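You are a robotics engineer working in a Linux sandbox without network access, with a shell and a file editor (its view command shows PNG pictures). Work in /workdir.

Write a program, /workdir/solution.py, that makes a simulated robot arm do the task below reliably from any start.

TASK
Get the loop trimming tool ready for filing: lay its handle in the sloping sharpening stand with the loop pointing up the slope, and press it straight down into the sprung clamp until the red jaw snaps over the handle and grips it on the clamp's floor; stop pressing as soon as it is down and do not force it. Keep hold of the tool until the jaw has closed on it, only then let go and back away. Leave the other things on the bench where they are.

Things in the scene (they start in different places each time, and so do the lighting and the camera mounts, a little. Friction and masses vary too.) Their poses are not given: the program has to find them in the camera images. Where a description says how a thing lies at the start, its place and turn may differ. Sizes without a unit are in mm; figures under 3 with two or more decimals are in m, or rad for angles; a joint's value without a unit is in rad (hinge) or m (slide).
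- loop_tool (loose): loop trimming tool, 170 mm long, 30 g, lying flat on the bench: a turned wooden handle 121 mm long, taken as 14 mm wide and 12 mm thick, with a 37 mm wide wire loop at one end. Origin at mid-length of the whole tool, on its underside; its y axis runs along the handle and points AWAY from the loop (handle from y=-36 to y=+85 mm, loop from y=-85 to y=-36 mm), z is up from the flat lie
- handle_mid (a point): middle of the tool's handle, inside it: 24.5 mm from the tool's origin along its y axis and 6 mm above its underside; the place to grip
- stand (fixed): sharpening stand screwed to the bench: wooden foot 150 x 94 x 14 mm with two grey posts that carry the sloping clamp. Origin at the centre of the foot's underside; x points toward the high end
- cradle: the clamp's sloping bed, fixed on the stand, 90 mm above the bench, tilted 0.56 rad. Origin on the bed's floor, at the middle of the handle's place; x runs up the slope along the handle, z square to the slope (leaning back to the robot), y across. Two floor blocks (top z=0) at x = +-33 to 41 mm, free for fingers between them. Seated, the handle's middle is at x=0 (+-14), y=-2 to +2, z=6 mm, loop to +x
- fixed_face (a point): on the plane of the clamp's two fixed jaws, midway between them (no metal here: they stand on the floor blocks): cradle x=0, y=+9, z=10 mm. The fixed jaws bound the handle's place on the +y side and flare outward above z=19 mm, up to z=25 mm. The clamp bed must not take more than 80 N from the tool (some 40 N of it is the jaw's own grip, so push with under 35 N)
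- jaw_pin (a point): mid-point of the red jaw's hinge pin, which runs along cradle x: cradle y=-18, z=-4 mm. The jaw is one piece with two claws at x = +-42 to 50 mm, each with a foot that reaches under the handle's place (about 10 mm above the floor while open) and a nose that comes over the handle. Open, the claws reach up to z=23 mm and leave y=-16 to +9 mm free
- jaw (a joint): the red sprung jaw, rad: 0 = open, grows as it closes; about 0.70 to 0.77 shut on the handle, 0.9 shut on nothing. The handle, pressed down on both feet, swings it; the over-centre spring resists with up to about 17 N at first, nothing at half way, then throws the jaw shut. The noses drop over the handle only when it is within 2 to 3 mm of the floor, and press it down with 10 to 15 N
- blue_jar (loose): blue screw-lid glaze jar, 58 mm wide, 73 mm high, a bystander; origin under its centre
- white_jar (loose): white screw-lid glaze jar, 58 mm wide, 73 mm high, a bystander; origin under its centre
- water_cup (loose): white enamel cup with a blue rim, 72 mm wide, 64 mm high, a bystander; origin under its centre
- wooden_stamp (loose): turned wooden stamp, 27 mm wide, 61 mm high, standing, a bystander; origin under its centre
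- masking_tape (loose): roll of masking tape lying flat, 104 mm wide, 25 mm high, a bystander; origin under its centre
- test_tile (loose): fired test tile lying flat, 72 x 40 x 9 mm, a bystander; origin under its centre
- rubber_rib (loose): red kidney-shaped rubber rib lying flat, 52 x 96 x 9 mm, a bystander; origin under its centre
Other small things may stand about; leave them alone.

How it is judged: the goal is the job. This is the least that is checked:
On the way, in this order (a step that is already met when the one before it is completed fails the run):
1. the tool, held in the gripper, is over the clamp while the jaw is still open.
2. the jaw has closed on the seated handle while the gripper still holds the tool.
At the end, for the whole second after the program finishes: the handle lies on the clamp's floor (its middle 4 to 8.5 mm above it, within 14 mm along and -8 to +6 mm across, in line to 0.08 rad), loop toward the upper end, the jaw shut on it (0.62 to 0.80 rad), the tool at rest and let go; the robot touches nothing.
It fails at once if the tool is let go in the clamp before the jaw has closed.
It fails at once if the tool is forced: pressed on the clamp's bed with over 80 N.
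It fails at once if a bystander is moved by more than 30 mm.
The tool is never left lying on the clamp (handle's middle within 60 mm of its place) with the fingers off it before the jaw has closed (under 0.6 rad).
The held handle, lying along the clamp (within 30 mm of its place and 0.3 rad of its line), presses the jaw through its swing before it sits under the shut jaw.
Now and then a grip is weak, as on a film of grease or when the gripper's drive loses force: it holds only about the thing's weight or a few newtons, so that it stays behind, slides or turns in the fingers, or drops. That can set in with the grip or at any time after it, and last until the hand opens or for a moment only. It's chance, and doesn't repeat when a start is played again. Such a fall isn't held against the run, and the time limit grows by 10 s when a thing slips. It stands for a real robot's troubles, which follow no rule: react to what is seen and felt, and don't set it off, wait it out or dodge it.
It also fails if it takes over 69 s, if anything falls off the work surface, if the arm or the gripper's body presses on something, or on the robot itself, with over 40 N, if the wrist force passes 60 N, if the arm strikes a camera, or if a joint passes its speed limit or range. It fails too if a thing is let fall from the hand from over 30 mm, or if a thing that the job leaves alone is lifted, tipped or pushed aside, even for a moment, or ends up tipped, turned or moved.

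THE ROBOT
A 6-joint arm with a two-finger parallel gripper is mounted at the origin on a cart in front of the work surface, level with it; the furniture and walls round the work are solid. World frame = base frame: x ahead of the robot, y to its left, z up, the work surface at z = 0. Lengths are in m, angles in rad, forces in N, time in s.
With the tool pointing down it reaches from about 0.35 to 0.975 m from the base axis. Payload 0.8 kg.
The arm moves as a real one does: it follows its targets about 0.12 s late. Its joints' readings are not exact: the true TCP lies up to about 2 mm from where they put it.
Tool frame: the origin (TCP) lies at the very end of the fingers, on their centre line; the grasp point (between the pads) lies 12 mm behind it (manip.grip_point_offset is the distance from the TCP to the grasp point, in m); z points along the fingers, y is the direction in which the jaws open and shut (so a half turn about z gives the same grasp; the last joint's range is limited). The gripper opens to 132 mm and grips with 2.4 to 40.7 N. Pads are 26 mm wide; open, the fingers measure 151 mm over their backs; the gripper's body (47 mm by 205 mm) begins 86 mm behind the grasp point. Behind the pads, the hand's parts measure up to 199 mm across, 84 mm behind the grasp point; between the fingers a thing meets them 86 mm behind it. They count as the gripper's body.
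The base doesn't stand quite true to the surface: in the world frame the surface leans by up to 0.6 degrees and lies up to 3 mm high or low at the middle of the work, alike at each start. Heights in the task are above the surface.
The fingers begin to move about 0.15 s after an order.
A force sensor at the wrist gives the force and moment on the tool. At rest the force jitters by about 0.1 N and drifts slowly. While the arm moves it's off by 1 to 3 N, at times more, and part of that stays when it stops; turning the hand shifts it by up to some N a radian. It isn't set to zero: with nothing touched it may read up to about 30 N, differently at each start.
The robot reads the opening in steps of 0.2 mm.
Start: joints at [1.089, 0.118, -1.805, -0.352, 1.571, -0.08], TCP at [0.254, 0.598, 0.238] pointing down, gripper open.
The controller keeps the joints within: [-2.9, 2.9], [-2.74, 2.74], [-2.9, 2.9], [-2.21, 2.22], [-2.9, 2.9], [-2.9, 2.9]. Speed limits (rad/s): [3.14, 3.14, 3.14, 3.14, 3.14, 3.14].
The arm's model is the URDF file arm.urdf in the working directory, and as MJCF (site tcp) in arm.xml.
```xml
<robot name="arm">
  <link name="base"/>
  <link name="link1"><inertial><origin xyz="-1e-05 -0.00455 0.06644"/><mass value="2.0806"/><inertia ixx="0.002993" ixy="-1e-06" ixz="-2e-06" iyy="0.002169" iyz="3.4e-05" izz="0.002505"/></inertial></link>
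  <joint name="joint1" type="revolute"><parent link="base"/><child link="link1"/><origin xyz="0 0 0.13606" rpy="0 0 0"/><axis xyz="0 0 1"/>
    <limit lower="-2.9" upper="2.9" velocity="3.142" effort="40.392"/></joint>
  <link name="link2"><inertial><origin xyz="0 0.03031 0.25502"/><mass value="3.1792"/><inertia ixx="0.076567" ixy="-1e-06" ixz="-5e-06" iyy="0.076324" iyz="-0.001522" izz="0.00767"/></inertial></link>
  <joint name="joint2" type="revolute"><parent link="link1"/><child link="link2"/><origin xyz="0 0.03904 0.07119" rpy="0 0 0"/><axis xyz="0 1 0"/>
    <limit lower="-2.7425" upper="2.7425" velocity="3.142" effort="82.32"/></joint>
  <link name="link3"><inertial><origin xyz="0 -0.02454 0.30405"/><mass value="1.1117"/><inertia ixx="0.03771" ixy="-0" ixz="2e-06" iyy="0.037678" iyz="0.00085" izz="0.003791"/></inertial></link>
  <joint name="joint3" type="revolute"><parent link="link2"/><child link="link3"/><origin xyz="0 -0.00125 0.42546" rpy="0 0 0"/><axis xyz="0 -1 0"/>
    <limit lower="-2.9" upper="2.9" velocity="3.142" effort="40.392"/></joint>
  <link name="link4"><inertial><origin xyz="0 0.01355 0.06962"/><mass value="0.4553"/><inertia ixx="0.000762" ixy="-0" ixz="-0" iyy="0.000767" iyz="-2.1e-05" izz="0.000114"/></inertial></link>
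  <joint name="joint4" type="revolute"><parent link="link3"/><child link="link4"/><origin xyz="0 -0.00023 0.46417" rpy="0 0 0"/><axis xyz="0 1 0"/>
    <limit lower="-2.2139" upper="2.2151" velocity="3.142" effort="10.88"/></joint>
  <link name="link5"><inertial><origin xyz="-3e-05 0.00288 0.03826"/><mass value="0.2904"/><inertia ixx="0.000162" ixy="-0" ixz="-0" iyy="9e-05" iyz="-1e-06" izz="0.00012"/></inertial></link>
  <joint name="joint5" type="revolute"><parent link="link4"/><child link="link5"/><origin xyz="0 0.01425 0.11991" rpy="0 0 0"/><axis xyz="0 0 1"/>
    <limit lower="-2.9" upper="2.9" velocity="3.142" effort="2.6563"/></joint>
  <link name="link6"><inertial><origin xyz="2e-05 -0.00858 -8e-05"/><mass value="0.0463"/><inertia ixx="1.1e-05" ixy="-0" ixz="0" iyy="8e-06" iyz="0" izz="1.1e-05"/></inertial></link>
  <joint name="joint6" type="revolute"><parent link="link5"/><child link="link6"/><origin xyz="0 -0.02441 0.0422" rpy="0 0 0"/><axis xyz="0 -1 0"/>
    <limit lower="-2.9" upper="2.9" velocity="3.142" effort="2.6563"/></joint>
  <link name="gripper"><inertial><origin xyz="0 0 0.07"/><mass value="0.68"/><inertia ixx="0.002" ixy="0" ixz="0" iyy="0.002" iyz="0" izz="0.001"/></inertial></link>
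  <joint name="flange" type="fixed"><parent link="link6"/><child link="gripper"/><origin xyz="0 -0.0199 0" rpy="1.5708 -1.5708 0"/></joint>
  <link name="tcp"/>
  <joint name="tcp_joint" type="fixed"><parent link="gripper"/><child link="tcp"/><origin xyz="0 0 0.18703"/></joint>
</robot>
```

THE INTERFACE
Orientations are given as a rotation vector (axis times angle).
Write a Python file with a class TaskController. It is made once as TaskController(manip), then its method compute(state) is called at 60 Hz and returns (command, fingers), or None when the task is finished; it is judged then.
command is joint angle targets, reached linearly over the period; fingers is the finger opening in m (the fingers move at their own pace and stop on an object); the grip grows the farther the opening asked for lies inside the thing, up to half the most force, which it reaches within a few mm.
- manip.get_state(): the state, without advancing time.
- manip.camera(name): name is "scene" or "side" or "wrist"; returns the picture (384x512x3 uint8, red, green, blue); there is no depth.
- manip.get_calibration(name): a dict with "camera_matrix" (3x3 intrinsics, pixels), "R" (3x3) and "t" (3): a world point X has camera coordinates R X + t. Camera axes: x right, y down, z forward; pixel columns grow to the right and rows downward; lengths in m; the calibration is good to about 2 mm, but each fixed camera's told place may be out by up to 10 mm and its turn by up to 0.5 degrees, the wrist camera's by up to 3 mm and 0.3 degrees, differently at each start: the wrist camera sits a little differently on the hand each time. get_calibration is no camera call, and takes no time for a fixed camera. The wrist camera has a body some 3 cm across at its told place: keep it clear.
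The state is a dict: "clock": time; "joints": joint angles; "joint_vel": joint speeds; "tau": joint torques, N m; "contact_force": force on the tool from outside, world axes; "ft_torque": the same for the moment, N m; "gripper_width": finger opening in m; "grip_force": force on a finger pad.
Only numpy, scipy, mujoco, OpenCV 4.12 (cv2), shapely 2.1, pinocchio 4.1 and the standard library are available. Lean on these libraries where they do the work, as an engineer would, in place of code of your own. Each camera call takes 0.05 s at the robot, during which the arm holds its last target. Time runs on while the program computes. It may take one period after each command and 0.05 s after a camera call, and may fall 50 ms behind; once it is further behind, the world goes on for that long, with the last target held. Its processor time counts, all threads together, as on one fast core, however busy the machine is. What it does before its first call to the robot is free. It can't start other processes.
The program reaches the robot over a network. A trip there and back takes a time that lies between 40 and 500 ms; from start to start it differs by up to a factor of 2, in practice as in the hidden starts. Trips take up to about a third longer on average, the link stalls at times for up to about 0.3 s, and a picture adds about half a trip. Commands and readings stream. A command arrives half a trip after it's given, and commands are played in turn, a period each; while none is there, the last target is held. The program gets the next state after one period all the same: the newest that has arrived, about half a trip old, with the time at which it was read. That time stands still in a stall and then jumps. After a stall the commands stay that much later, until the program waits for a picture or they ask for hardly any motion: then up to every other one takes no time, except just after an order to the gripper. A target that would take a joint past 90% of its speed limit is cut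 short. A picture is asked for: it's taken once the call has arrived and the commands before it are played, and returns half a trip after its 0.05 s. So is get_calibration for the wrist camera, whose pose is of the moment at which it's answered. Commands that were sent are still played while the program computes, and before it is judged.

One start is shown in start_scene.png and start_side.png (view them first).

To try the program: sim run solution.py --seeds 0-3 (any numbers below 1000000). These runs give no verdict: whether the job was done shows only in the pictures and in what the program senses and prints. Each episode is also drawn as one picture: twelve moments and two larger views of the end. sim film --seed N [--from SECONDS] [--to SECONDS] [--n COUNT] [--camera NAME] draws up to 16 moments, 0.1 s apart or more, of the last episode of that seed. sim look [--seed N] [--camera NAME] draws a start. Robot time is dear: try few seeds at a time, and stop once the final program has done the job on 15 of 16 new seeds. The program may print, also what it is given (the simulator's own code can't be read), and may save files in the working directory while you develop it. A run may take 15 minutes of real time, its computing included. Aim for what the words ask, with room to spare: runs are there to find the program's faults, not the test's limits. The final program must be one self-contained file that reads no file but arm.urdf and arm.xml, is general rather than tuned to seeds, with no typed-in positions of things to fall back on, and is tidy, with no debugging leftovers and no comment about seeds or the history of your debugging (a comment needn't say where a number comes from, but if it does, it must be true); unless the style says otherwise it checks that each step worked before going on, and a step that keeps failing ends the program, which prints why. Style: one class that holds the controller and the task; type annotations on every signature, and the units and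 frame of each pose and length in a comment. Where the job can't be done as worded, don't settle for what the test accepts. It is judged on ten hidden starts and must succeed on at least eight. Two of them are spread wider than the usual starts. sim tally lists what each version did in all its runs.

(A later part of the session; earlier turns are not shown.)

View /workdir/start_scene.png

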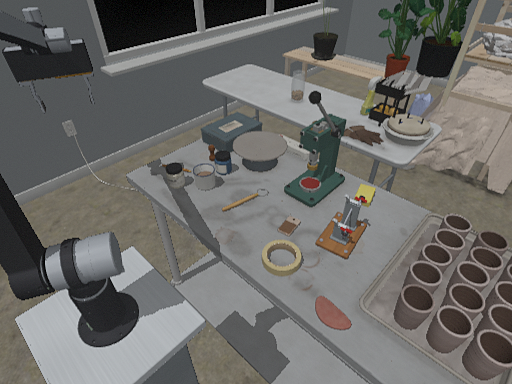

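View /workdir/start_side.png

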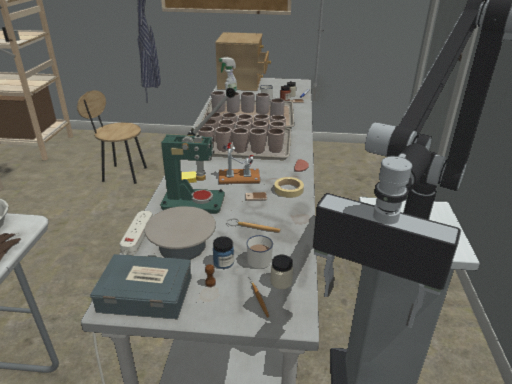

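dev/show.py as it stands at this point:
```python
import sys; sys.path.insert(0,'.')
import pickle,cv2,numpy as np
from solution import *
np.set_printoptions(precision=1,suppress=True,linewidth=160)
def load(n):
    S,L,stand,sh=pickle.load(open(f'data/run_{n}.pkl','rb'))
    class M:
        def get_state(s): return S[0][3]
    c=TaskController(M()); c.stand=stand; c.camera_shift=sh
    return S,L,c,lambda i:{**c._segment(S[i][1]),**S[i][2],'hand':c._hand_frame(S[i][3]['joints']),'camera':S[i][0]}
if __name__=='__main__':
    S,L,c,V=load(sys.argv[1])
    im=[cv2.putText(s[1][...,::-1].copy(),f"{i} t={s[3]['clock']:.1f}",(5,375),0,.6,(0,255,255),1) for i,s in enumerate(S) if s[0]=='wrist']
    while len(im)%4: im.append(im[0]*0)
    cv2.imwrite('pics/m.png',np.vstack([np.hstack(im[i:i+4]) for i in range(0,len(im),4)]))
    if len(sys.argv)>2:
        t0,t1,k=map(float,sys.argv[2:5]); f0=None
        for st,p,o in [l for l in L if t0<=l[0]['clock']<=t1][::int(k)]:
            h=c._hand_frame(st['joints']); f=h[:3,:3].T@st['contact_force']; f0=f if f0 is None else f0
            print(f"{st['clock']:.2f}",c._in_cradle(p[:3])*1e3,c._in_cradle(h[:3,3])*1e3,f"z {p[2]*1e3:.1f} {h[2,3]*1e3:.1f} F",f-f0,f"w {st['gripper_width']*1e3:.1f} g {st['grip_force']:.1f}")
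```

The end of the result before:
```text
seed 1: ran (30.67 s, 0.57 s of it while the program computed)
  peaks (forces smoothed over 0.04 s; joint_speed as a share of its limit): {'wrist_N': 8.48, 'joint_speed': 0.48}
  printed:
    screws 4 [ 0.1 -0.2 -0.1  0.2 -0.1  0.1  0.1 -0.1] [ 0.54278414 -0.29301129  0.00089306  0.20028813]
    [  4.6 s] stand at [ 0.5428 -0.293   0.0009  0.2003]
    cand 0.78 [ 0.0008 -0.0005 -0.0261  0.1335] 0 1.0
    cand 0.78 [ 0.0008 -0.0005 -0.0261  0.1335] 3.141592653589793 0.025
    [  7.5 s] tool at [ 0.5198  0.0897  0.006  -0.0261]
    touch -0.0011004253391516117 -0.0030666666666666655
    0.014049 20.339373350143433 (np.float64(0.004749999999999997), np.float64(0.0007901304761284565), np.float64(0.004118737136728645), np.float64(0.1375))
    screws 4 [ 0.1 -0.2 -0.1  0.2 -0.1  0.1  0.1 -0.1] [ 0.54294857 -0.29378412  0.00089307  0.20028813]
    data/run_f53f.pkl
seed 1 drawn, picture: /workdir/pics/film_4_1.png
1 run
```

```bash
cd /workdir; python dev/show.py f53f 9.3 13.5 5;  python dev/show.py f53f 18 29 6
```

View /workdir/pics/m.png

```text
9.30 [  2.4 380.4 -97. ] [  3.5 378.7 -96.9] z 10.0 10.7 F [0. 0. 0.] w 37.9 g 0.0
9.41 [  2.4 380.4 -97. ] [  2.9 379.7 -96.9] z 10.0 10.3 F [-0.3 -0.  -0.1] w 37.9 g 0.0
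9.48 [  2.4 380.4 -97. ] [  2.7 380.2 -96.9] z 10.0 10.2 F [-0.2 -0.1 -0.1] w 37.9 g 0.0
9.57 [  2.2 380.4 -97.3] [  2.6 380.5 -97. ] z 9.6 10.1 F [-0.2 -0.2  0.1] w 37.9 g 0.0
9.64 [  1.8 380.4 -97.9] [  2.5 380.6 -97. ] z 8.9 10.1 F [-0.1 -0.4 -0.2] w 37.9 g 0.0
9.73 [  1.5 380.4 -98.5] [  2.6 380.7 -97. ] z 8.3 10.1 F [-0.2 -0.3  0.1] w 37.9 g 0.0
9.82 [  1.1 380.4 -99. ] [  2.5 380.6 -97.4] z 7.6 9.7 F [-0.2 -0.3  0.1] w 37.9 g 0.0
9.89 [  0.8 380.4 -99.6] [  2.1 380.6 -97.8] z 6.9 9.1 F [ 0.  -0.5 -0.1] w 37.9 g 0.0
9.97 [   0.4  380.4 -100.2] [  2.  380.7 -98.4] z 6.3 8.6 F [-0.3 -0.1 -0.3] w 37.9 g 0.0
10.07 [   0.1  380.4 -100.7] [  1.5 380.6 -99.1] z 5.6 7.8 F [ 0.1 -0.1 -0.3] w 37.9 g 0.0
10.15 [  -0.3  380.4 -101.3] [  0.6 380.8 -99.7] z 4.9 6.7 F [-0.1 -0.3  0.2] w 37.9 g 0.0
10.23 [  -0.6  380.4 -101.8] [   0.   380.7 -100.3] z 4.3 5.9 F [-0.2 -0.4  0.2] w 37.9 g 0.0
10.32 [  -1.   380.4 -102.4] [  -0.1  380.8 -100.8] z 3.6 5.4 F [ 0.1 -0.6 -0. ] w 37.9 g 0.0
10.41 [  -1.3  380.4 -103. ] [  -0.5  380.8 -101.5] z 2.9 4.7 F [-0.1 -0.2 -0. ] w 37.9 g 0.0
10.49 [  -1.7  380.4 -103.5] [  -0.6  380.8 -102. ] z 2.3 4.1 F [-0.1 -0.4 -0.2] w 37.9 g 0.0
10.57 [  -2.1  380.4 -104.1] [  -0.9  380.8 -102.5] z 1.6 3.5 F [-0.2 -0.2 -0.4] w 37.9 g 0.0
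10.66 [  -2.4  380.4 -104.7] [  -1.2  380.8 -103.2] z 0.9 2.9 F [-0.3 -0.2  0.1] w 37.9 g 0.0
10.74 [  -2.8  380.4 -105.2] [  -1.4  380.7 -103.7] z 0.3 2.3 F [ 0.1 -0.3 -0.1] w 37.9 g 0.0
10.82 [  -3.1  380.4 -105.8] [  -1.9  380.8 -104.2] z -0.4 1.6 F [-0.4  0.  -0.1] w 37.9 g 0.0
10.89 [  -3.5  380.4 -106.4] [  -2.9  380.8 -104.8] z -1.1 0.6 F [-0.2 -0.1 -0.3] w 37.9 g 0.0
10.99 [  -3.8  380.4 -106.9] [  -3.1  380.8 -105.4] z -1.7 -0.1 F [ 0.2 -0.4 -0.2] w 37.9 g 0.0
11.07 [  -4.2  380.4 -107.5] [  -3.3  380.8 -105.9] z -2.4 -0.6 F [-0.3 -0.2  0.1] w 37.9 g 0.0
11.15 [  -4.5  380.4 -108.1] [  -3.5  380.8 -106.3] z -3.1 -1.1 F [-1.4 -0.3  1. ] w 37.9 g 0.7
11.24 [  -3.6  380.4 -106.5] [  -3.5  380.8 -106.5] z -1.3 -1.2 F [-5.5 -0.3  6.6] w 37.9 g 3.4
11.31 [  -3.   380.4 -105.5] [  -3.1  380.7 -106.8] z -0.1 -1.3 F [-4.5 -1.   6.5] w 37.9 g 3.2
11.40 [  -3.   380.4 -105.5] [  -2.4  380.9 -107.1] z -0.1 -1.2 F [-3.7  0.1  7.5] w 37.9 g 4.9
11.48 [  -3.   380.4 -105.5] [  -2.4  380.8 -107.1] z -0.1 -1.1 F [ 0.2 -0.2  1.9] w 37.9 g 1.0
11.57 [  -3.   380.4 -105.5] [  -2.4  380.8 -107.1] z -0.1 -1.1 F [-0.2 -0.1  3.5] w 37.9 g 2.1
11.65 [  -3.   380.4 -105.5] [  -2.6  380.8 -107. ] z -0.1 -1.1 F [ 0.7 -0.3  2.9] w 37.9 g 1.6
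11.72 [  -3.   380.4 -105.5] [  -2.7  380.9 -106.8] z -0.1 -1.0 F [ 1.4 -0.3  2. ] w 37.9 g 0.9
11.82 [  -3.   380.4 -105.5] [  -3.1  380.9 -106.5] z -0.1 -1.0 F [ 1.3 -0.   1.5] w 37.9 g 0.8
11.89 [  -3.   380.4 -105.5] [  -3.3  380.9 -106.4] z -0.1 -1.0 F [1.1 0.  1.3] w 37.9 g 0.7
11.98 [  -3.   380.4 -105.5] [  -3.7  380.8 -106.1] z -0.1 -1.0 F [ 1.1 -0.4  0.9] w 37.9 g 0.6
12.07 [  -3.   380.4 -105.5] [  -4.   380.8 -106. ] z -0.1 -1.0 F [ 0.8 -0.1  0.7] w 37.9 g 0.5
12.16 [  -3.   380.4 -105.5] [  -4.1  380.8 -105.9] z -0.1 -1.0 F [ 0.8 -0.   0.9] w 37.9 g 0.5
12.24 [  -3.   380.4 -105.5] [  -4.3  380.8 -105.8] z -0.1 -1.0 F [ 0.6 -0.2  1. ] w 37.9 g 0.5
12.32 [  -3.   380.4 -105.5] [  -4.6  379.8 -105.7] z -0.1 -1.1 F [ 0.5 -0.7  0.3] w 35.7 g 0.4
12.40 [  -3.   380.4 -105.5] [  -4.9  378.6 -105.6] z -0.1 -1.2 F [ 0.3 -1.3  1.4] w 22.1 g 0.6
12.48 [  -3.   380.4 -105.5] [  -4.9  379.2 -105.6] z -0.1 -1.2 F [-0.8 -0.9  1.9] w 14.0 g 20.9
12.57 [  -3.   380.4 -105.5] [  -4.9  379.2 -105.6] z -0.1 -1.1 F [-0.4 -0.9  1.9] w 14.0 g 20.8
12.65 [  -3.   380.4 -105.5] [  -4.9  379.2 -105.6] z -0.1 -1.2 F [-0.3 -0.6  2. ] w 14.0 g 20.8
12.73 [  -3.   380.4 -105.5] [  -4.9  379.2 -105.6] z -0.1 -1.2 F [-0.5 -0.9  2. ] w 14.0 g 20.8
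12.81 [  -3.   380.4 -105.5] [  -4.9  379.2 -105.6] z -0.1 -1.2 F [-0.5 -0.7  2. ] w 14.0 g 20.9
12.90 [  -3.   380.4 -105.5] [  -4.9  379.2 -105.6] z -0.1 -1.2 F [-0.4 -0.6  2. ] w 14.0 g 20.9
12.99 [  -3.   380.4 -105.5] [  -4.9  379.2 -105.6] z -0.1 -1.1 F [-0.4 -0.7  2. ] w 14.0 g 20.9
13.32 [  -2.9  380.4 -105.5] [  -4.9  379.2 -105.6] z -0.0 -1.1 F [-0.5 -0.7  2. ] w 14.0 g 20.8
13.40 [  -1.3  380.4 -102.9] [  -4.9  379.2 -105.6] z 3.0 -1.2 F [-0.5 -0.9  2. ] w 14.0 g 20.8
13.48 [  3.4 380.4 -95.4] [  -4.9  379.2 -105.5] z 11.9 -1.1 F [ 0.1 -1.1  0.9] w 14.0 g 20.7
18.01 [-0.  0. 30.] [-1.2 -1.2 43.8] z 116.3 127.4 F [0. 0. 0.] w 0.4 g 0.0
18.11 [-0.  0. 30.] [-1.7 -0.8 33.6] z 116.3 118.4 F [ 0.7  0.  -0.4] w 0.4 g 0.0
18.21 [-0.  0. 30.] [-0.9 -0.9 30.8] z 116.3 116.5 F [0.2 0.  0.2] w 0.4 g 0.0
18.31 [-0.  0. 30.] [ 0.2 -1.1 30.8] z 116.3 117.1 F [ 0.4 -0.4  0.5] w 0.4 g 0.0
18.68 [-0.  0. 30.] [ 0.7 -0.4 30.4] z 116.3 117.0 F [ 0.1 -0.3  0.4] w 0.4 g 0.0
18.77 [ 0.   0.  29.5] [ 0.6 -0.3 30.4] z 115.9 116.9 F [0.5 0.1 0.5] w 0.4 g 0.0
18.87 [ 0.   0.  28.5] [ 0.7 -0.4 30.4] z 115.0 117.0 F [ 0.5 -0.5  0.6] w 0.4 g 0.0
18.97 [ 0.   0.  27.5] [ 0.6 -0.2 29.8] z 114.2 116.5 F [ 0.3 -0.3  0.6] w 0.4 g 0.0
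19.05 [ 0.   0.  26.5] [ 0.1 -0.1 28.9] z 113.3 115.5 F [0.3 0.  0.3] w 0.4 g 0.0
19.18 [ 0.   0.  25.5] [-0.2  0.2 27.6] z 112.5 114.1 F [ 0.  -0.4  0.8] w 0.4 g 0.0
19.27 [ 0.   0.  24.5] [-0.5  0.4 26.5] z 111.7 113.1 F [ 0.2 -0.5  0.5] w 0.4 g 0.0
19.38 [ 0.   0.  23.5] [-0.8  0.7 25.3] z 110.8 111.9 F [ 0.2 -0.4  0.6] w 0.4 g 0.0
19.48 [ 0.   0.  22.5] [-0.4  0.3 24.5] z 110.0 111.5 F [ 0.3 -0.1  0.5] w 0.4 g 0.0
19.57 [ 0.   0.  21.5] [-0.1  0.1 23.7] z 109.1 111.0 F [ 0.4 -0.1  0.4] w 0.4 g 0.0
19.68 [ 0.   0.  20.5] [-0.1  0.1 22.7] z 108.3 110.1 F [-0.  -0.1  1. ] w 0.4 g 0.0
19.77 [ 0.   0.  19.5] [ 0.  -0.  21.7] z 107.4 109.3 F [ 0.2 -0.6  0.3] w 0.4 g 0.0
19.87 [ 0.   0.  18.5] [ 0.  -0.  20.8] z 106.6 108.5 F [ 0.3 -0.2  0.4] w 0.4 g 0.0
19.98 [ 0.   0.  17.5] [ 0.  -0.  19.7] z 105.7 107.6 F [ 0.  -0.2  0.7] w 0.4 g 0.0
20.07 [ 0.   0.  16.7] [ 0.  -0.  18.8] z 105.0 106.9 F [-0.1 -0.2  1.1] w 0.4 g 0.0
20.17 [ 0.   0.  16.3] [ 0.  -0.  17.8] z 104.7 106.0 F [0.1 0.1 0.5] w 0.4 g 0.0
20.27 [ 0.   0.  15.9] [-0.   0.  16.9] z 104.4 105.2 F [0.3 0.2 0.6] w 0.4 g 0.0
20.38 [ 0.   0.  15.5] [ 0.  -0.  16.4] z 104.0 104.8 F [ 0.2 -0.4  0.7] w 0.4 g 0.0
20.46 [ 0.   0.  15.1] [ 0.  -0.  16.1] z 103.7 104.5 F [ 0.3 -0.1  0.3] w 0.4 g 0.0
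20.55 [ 0.   0.  14.7] [ 0.  -0.  15.7] z 103.3 104.2 F [ 0.2 -0.2  0.5] w 0.4 g 0.0
20.68 [ 0.   0.  14.3] [ 0.  -0.  15.2] z 103.0 103.8 F [ 0.3 -0.2  0.6] w 0.4 g 0.0
20.77 [ 0.   0.  13.9] [ 0.  -0.  14.8] z 102.7 103.5 F [ 0.4 -0.3  0.7] w 0.4 g 0.0
20.88 [ 0.   0.  13.5] [ 0.  -0.  14.4] z 102.3 103.1 F [-0.1 -0.4  0.6] w 0.4 g 0.0
20.97 [ 0.   0.  13.1] [ 0. -0. 14.] z 102.0 102.8 F [ 0.4 -0.2  0.5] w 0.4 g 0.0
21.07 [ 0.   0.  12.7] [ 0.  -0.  13.6] z 101.7 102.5 F [ 0.3 -0.1  0.8] w 0.4 g 0.0
21.18 [ 0.   0.  12.3] [ 0.  -0.  13.2] z 101.3 102.1 F [ 0.3 -0.   0.3] w 0.4 g 0.0
21.27 [ 0.   0.  11.9] [ 0.  -0.  12.8] z 101.0 101.8 F [ 0.5 -0.4  0.3] w 0.4 g 0.0
21.37 [ 0.   0.  11.5] [ 0.  -0.  12.4] z 100.6 101.4 F [ 0.5 -0.2  0.4] w 0.4 g 0.0
21.47 [ 0.   0.  11.1] [ 0. -0. 12.] z 100.3 101.1 F [ 0.2 -0.3  0.6] w 0.4 g 0.0
21.57 [ 0.   0.  10.7] [ 0.  -0.  11.6] z 100.0 100.7 F [ 0.1 -0.2  0.8] w 0.4 g 0.0
21.66 [ 0.   0.  10.3] [ 0.  -0.  11.3] z 99.6 100.4 F [ 0.3 -0.   0.7] w 0.4 g 0.0
21.76 [0.  0.  9.9] [ 0.  -0.  10.9] z 99.3 100.1 F [0.4 0.1 0.9] w 0.4 g 0.0
21.87 [0.  0.  9.5] [ 0.  -0.  10.4] z 98.9 99.7 F [ 0.3 -0.4  1. ] w 0.4 g 0.0
21.98 [0.  0.  9.1] [ 0. -0. 10.] z 98.6 99.4 F [ 0.1 -0.2  0.6] w 0.4 g 0.0
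22.07 [0.  0.  8.7] [ 0.  -0.   9.6] z 98.3 99.1 F [ 0.6 -0.1  0.5] w 0.4 g 0.0
22.17 [0.  0.  8.3] [ 0.  -0.   9.2] z 97.9 98.7 F [ 0.5 -0.1  0.6] w 0.4 g 0.0
22.26 [0.  0.  7.9] [ 0.  -0.   8.9] z 97.6 98.4 F [0.6 0.1 0.4] w 0.4 g 0.0
22.37 [0.  0.  7.5] [ 0.  -0.   8.4] z 97.2 98.0 F [ 0.3 -0.   0.7] w 0.4 g 0.0
22.47 [0.  0.  7.1] [ 0. -0.  8.] z 96.9 97.7 F [ 0.3 -0.1  1. ] w 0.4 g 0.0
22.57 [0.  0.  6.7] [ 0.  -0.   7.6] z 96.6 97.3 F [0.4 0.3 0.7] w 0.4 g 0.0
22.65 [0.  0.  6.3] [ 0.  -0.   7.3] z 96.2 97.1 F [ 0.1 -0.3  0.8] w 0.4 g 0.0
22.77 [0.  0.  5.9] [ 0.  -0.   6.8] z 95.9 96.7 F [ 0.6 -0.   0.5] w 0.4 g 0.0
22.88 [0.  0.  5.5] [ 0.  -0.   6.4] z 95.6 96.3 F [0.6 0.  0.8] w 0.4 g 0.0
22.98 [0.  0.  5.1] [ 0. -0.  6.] z 95.2 96.0 F [ 0.4 -0.2  0.5] w 0.4 g 0.0
23.07 [0.  0.  4.7] [ 0.  -0.   5.6] z 94.9 95.6 F [0.5 0.4 0.8] w 0.4 g 0.0
23.17 [0.  0.  4.3] [ 0.  -0.   5.2] z 94.5 95.3 F [ 0.6 -0.3  0.7] w 0.4 g 0.0
23.27 [0.  0.  3.9] [ 0.  -0.   4.8] z 94.2 95.0 F [0.4 0.  0.7] w 0.4 g 0.0
23.36 [0.  0.  3.5] [ 0.  -0.   4.5] z 93.9 94.7 F [0.3 0.2 0.8] w 0.4 g 0.0
23.47 [0.  0.  3.1] [ 0. -0.  4.] z 93.5 94.3 F [ 0.5 -0.1  0.9] w 0.4 g 0.0
23.57 [0.  0.  2.7] [ 0.  -0.   3.6] z 93.2 94.0 F [0.1 0.  0.7] w 0.4 g 0.0
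23.66 [0.  0.  2.3] [ 0.  -0.   3.3] z 92.8 93.7 F [ 0.3 -0.5  0.7] w 0.4 g 0.0
23.77 [0.  0.  1.9] [ 0.  -0.   2.8] z 92.5 93.3 F [ 0.5 -0.1  0.8] w 0.4 g 0.0
23.88 [0.  0.  1.5] [ 0.  -0.   2.4] z 92.2 92.9 F [0.6 0.1 0.7] w 0.4 g 0.0
23.98 [0.  0.  1.1] [ 0. -0.  2.] z 91.8 92.6 F [ 0.5 -0.2  0.5] w 0.4 g 0.0
24.07 [0.  0.  0.7] [ 0.  -0.   1.6] z 91.5 92.3 F [ 0.2 -0.   0.7] w 0.4 g 0.0
24.17 [0.  0.  0.3] [ 0.  -0.   1.2] z 91.1 91.9 F [0.3 0.1 0.6] w 0.4 g 0.0
24.27 [ 0.   0.  -0.1] [ 0.  -0.   0.8] z 90.8 91.6 F [ 0.6 -0.2  0.9] w 0.4 g 0.0
24.37 [ 0.   0.  -0.5] [ 0.  -0.   0.4] z 90.5 91.3 F [ 0.5 -0.1  0.5] w 0.4 g 0.0
24.47 [ 0.   0.  -0.9] [ 0. -0.  0.] z 90.1 90.9 F [ 0.3 -0.1  0.8] w 0.4 g 0.0
24.56 [ 0.   0.  -1.3] [ 0.  -0.  -0.3] z 89.8 90.6 F [ 0.2 -0.   0.6] w 0.4 g 0.0
24.68 [ 0.   0.  -1.7] [ 0.  -0.  -0.8] z 89.5 90.2 F [ 0.3 -0.1  0.3] w 0.4 g 0.0
24.77 [ 0.   0.  -2.1] [ 0.  -0.  -1.2] z 89.1 89.9 F [ 0.7 -0.2  0.4] w 0.4 g 0.0
24.88 [ 0.   0.  -2.5] [ 0.  -0.  -1.6] z 88.8 89.5 F [ 0.2 -0.1  0.6] w 0.4 g 0.0
24.98 [ 0.   0.  -2.9] [ 0. -0. -2.] z 88.4 89.2 F [ 0.1 -0.2  0.3] w 0.4 g 0.0
25.07 [ 0.   0.  -3.3] [ 0.  -0.  -2.4] z 88.1 88.9 F [ 0.6 -0.2  0.7] w 0.4 g 0.0
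25.17 [ 0.   0.  -3.7] [ 0.  -0.  -2.8] z 87.8 88.6 F [ 0.4 -0.2  0.7] w 0.4 g 0.0
25.27 [ 0.   0.  -4.1] [ 0.  -0.  -3.2] z 87.4 88.2 F [ 0.5 -0.2  0.8] w 0.4 g 0.0
25.35 [ 0.   0.  -4.5] [ 0.  -0.  -3.5] z 87.1 87.9 F [ 0.2 -0.4  0.6] w 0.4 g 0.0
25.47 [ 0.   0.  -4.9] [ 0.  -0.  -3.9] z 86.7 87.6 F [ 0.2 -0.2  0.8] w 0.4 g 0.0
25.57 [ 0.   0.  -5.3] [ 0.  -0.  -4.3] z 86.4 87.2 F [ 0.3 -0.1  0.7] w 0.4 g 0.0
25.67 [ 0.   0.  -5.7] [ 0.  -0.  -4.7] z 86.1 86.9 F [ 0.5 -0.2  0.5] w 0.4 g 0.0
25.77 [ 0.   0.  -6.1] [ 0.  -0.  -5.2] z 85.7 86.5 F [ 0.4 -0.1  0.7] w 0.4 g 0.0
25.86 [ 0.   0.  -6.5] [ 0.  -0.  -5.5] z 85.4 86.2 F [ 0.3 -0.   0.5] w 0.4 g 0.0
25.98 [ 0.   0.  -6.9] [ 0. -0. -6.] z 85.0 85.8 F [0.2 0.1 0.2] w 0.4 g 0.0
26.06 [ 0.   0.  -7.3] [ 0.  -0.  -6.3] z 84.7 85.6 F [ 0.8 -0.3  0.2] w 0.4 g 0.0
26.17 [ 0.   0.  -7.7] [ 0.  -0.  -6.7] z 84.4 85.2 F [ 0.3 -0.   0.6] w 0.4 g 0.0
26.25 [ 0.  0. -8.] [ 0.  -0.  -7.1] z 84.1 84.9 F [ 0.4 -0.2  0.3] w 0.4 g 0.0
26.38 [ 0.  0. -8.] [ 0.  -0.  -7.6] z 84.1 84.5 F [ 0.3 -0.1  0.3] w 0.4 g 0.0
26.48 [ 0.  0. -8.] [-0.   0.  -7.9] z 84.1 84.2 F [0.4 0.2 0.5] w 0.4 g 0.0
26.57 [ 0.  0. -8.] [-0.  0. -8.] z 84.1 84.1 F [ 0.4 -0.   0.4] w 0.4 g 0.0
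26.68 [ 0.  0. -8.] [ 0. -0. -8.] z 84.1 84.1 F [ 0.4 -0.2  0.7] w 0.4 g 0.0
27.17 [ 0.  0. -8.] [ 0. -0. -8.] z 84.1 84.1 F [ 0.5 -0.2  0.6] w 0.4 g 0.0
27.25 [ 0.  0. -8.] [ 0. -0. -8.] z 84.1 84.1 F [ 0.3 -0.1  0.8] w 0.4 g 0.0
27.36 [ 0.  0. -8.] [ 0. -0. -8.] z 84.1 84.1 F [ 0.4 -0.3  0.6] w 6.2 g 0.0
27.46 [ 0.  0. -8.] [ 0. -0. -8.] z 84.1 84.1 F [ 0.2 -0.4  0.7] w 24.5 g 0.0
27.85 [ 0.   0.  -6.4] [ 0. -0. -8.] z 85.4 84.1 F [0.2 0.1 0.6] w 37.9 g 0.0
27.94 [0.  0.  2.1] [ 0. -0. -8.] z 92.7 84.1 F [0.5 0.  0.5] w 37.9 g 0.0
28.05 [ 0.   0.  18.8] [-0.3  0.3 -8. ] z 106.8 83.9 F [ 0.6 -0.1 -0.3] w 37.9 g 0.0
28.14 [ 0.   0.  40.3] [ 0.9  0.3 -1.9] z 125.1 89.8 F [ 1.1  0.  -0.4] w 37.9 g 0.0
28.25 [ 0.   0.  61.4] [ 5.1  0.3 15.8] z 142.9 106.9 F [ 0.4 -0.7  0.3] w 37.9 g 0.0
28.35 [ 0.   0.  76.9] [ 6.2  1.6 35.9] z 156.0 124.6 F [ 0.6 -0.6 -0.5] w 37.9 g 0.0
28.44 [ 0.   0.  84.1] [ 7.7  1.2 55.8] z 162.1 142.3 F [-0.1 -0.3  0.3] w 37.9 g 0.0
28.54 [ 0.  0. 85.] [ 7.9 -0.2 71.1] z 162.9 155.3 F [ 1.4 -1.6  1. ] w 37.9 g 0.0
28.65 [ 0.  0. 85.] [ 5.7 -0.7 80.9] z 162.9 162.5 F [ 0.  -0.8  1.7] w 37.9 g 0.0
28.74 [ 0.  0. 85.] [ 4.  -1.3 84.7] z 162.9 164.8 F [0.5 0.1 1.3] w 37.9 g 0.0
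28.85 [ 0.  0. 85.] [ 0.4 -1.  84.7] z 162.9 162.8 F [ 0.2 -0.3  0.3] w 37.9 g 0.0
28.95 [ 0.  0. 85.] [ 0.2 -0.8 84.9] z 162.9 162.9 F [0.5 0.2 0.7] w 37.9 g 0.0
```

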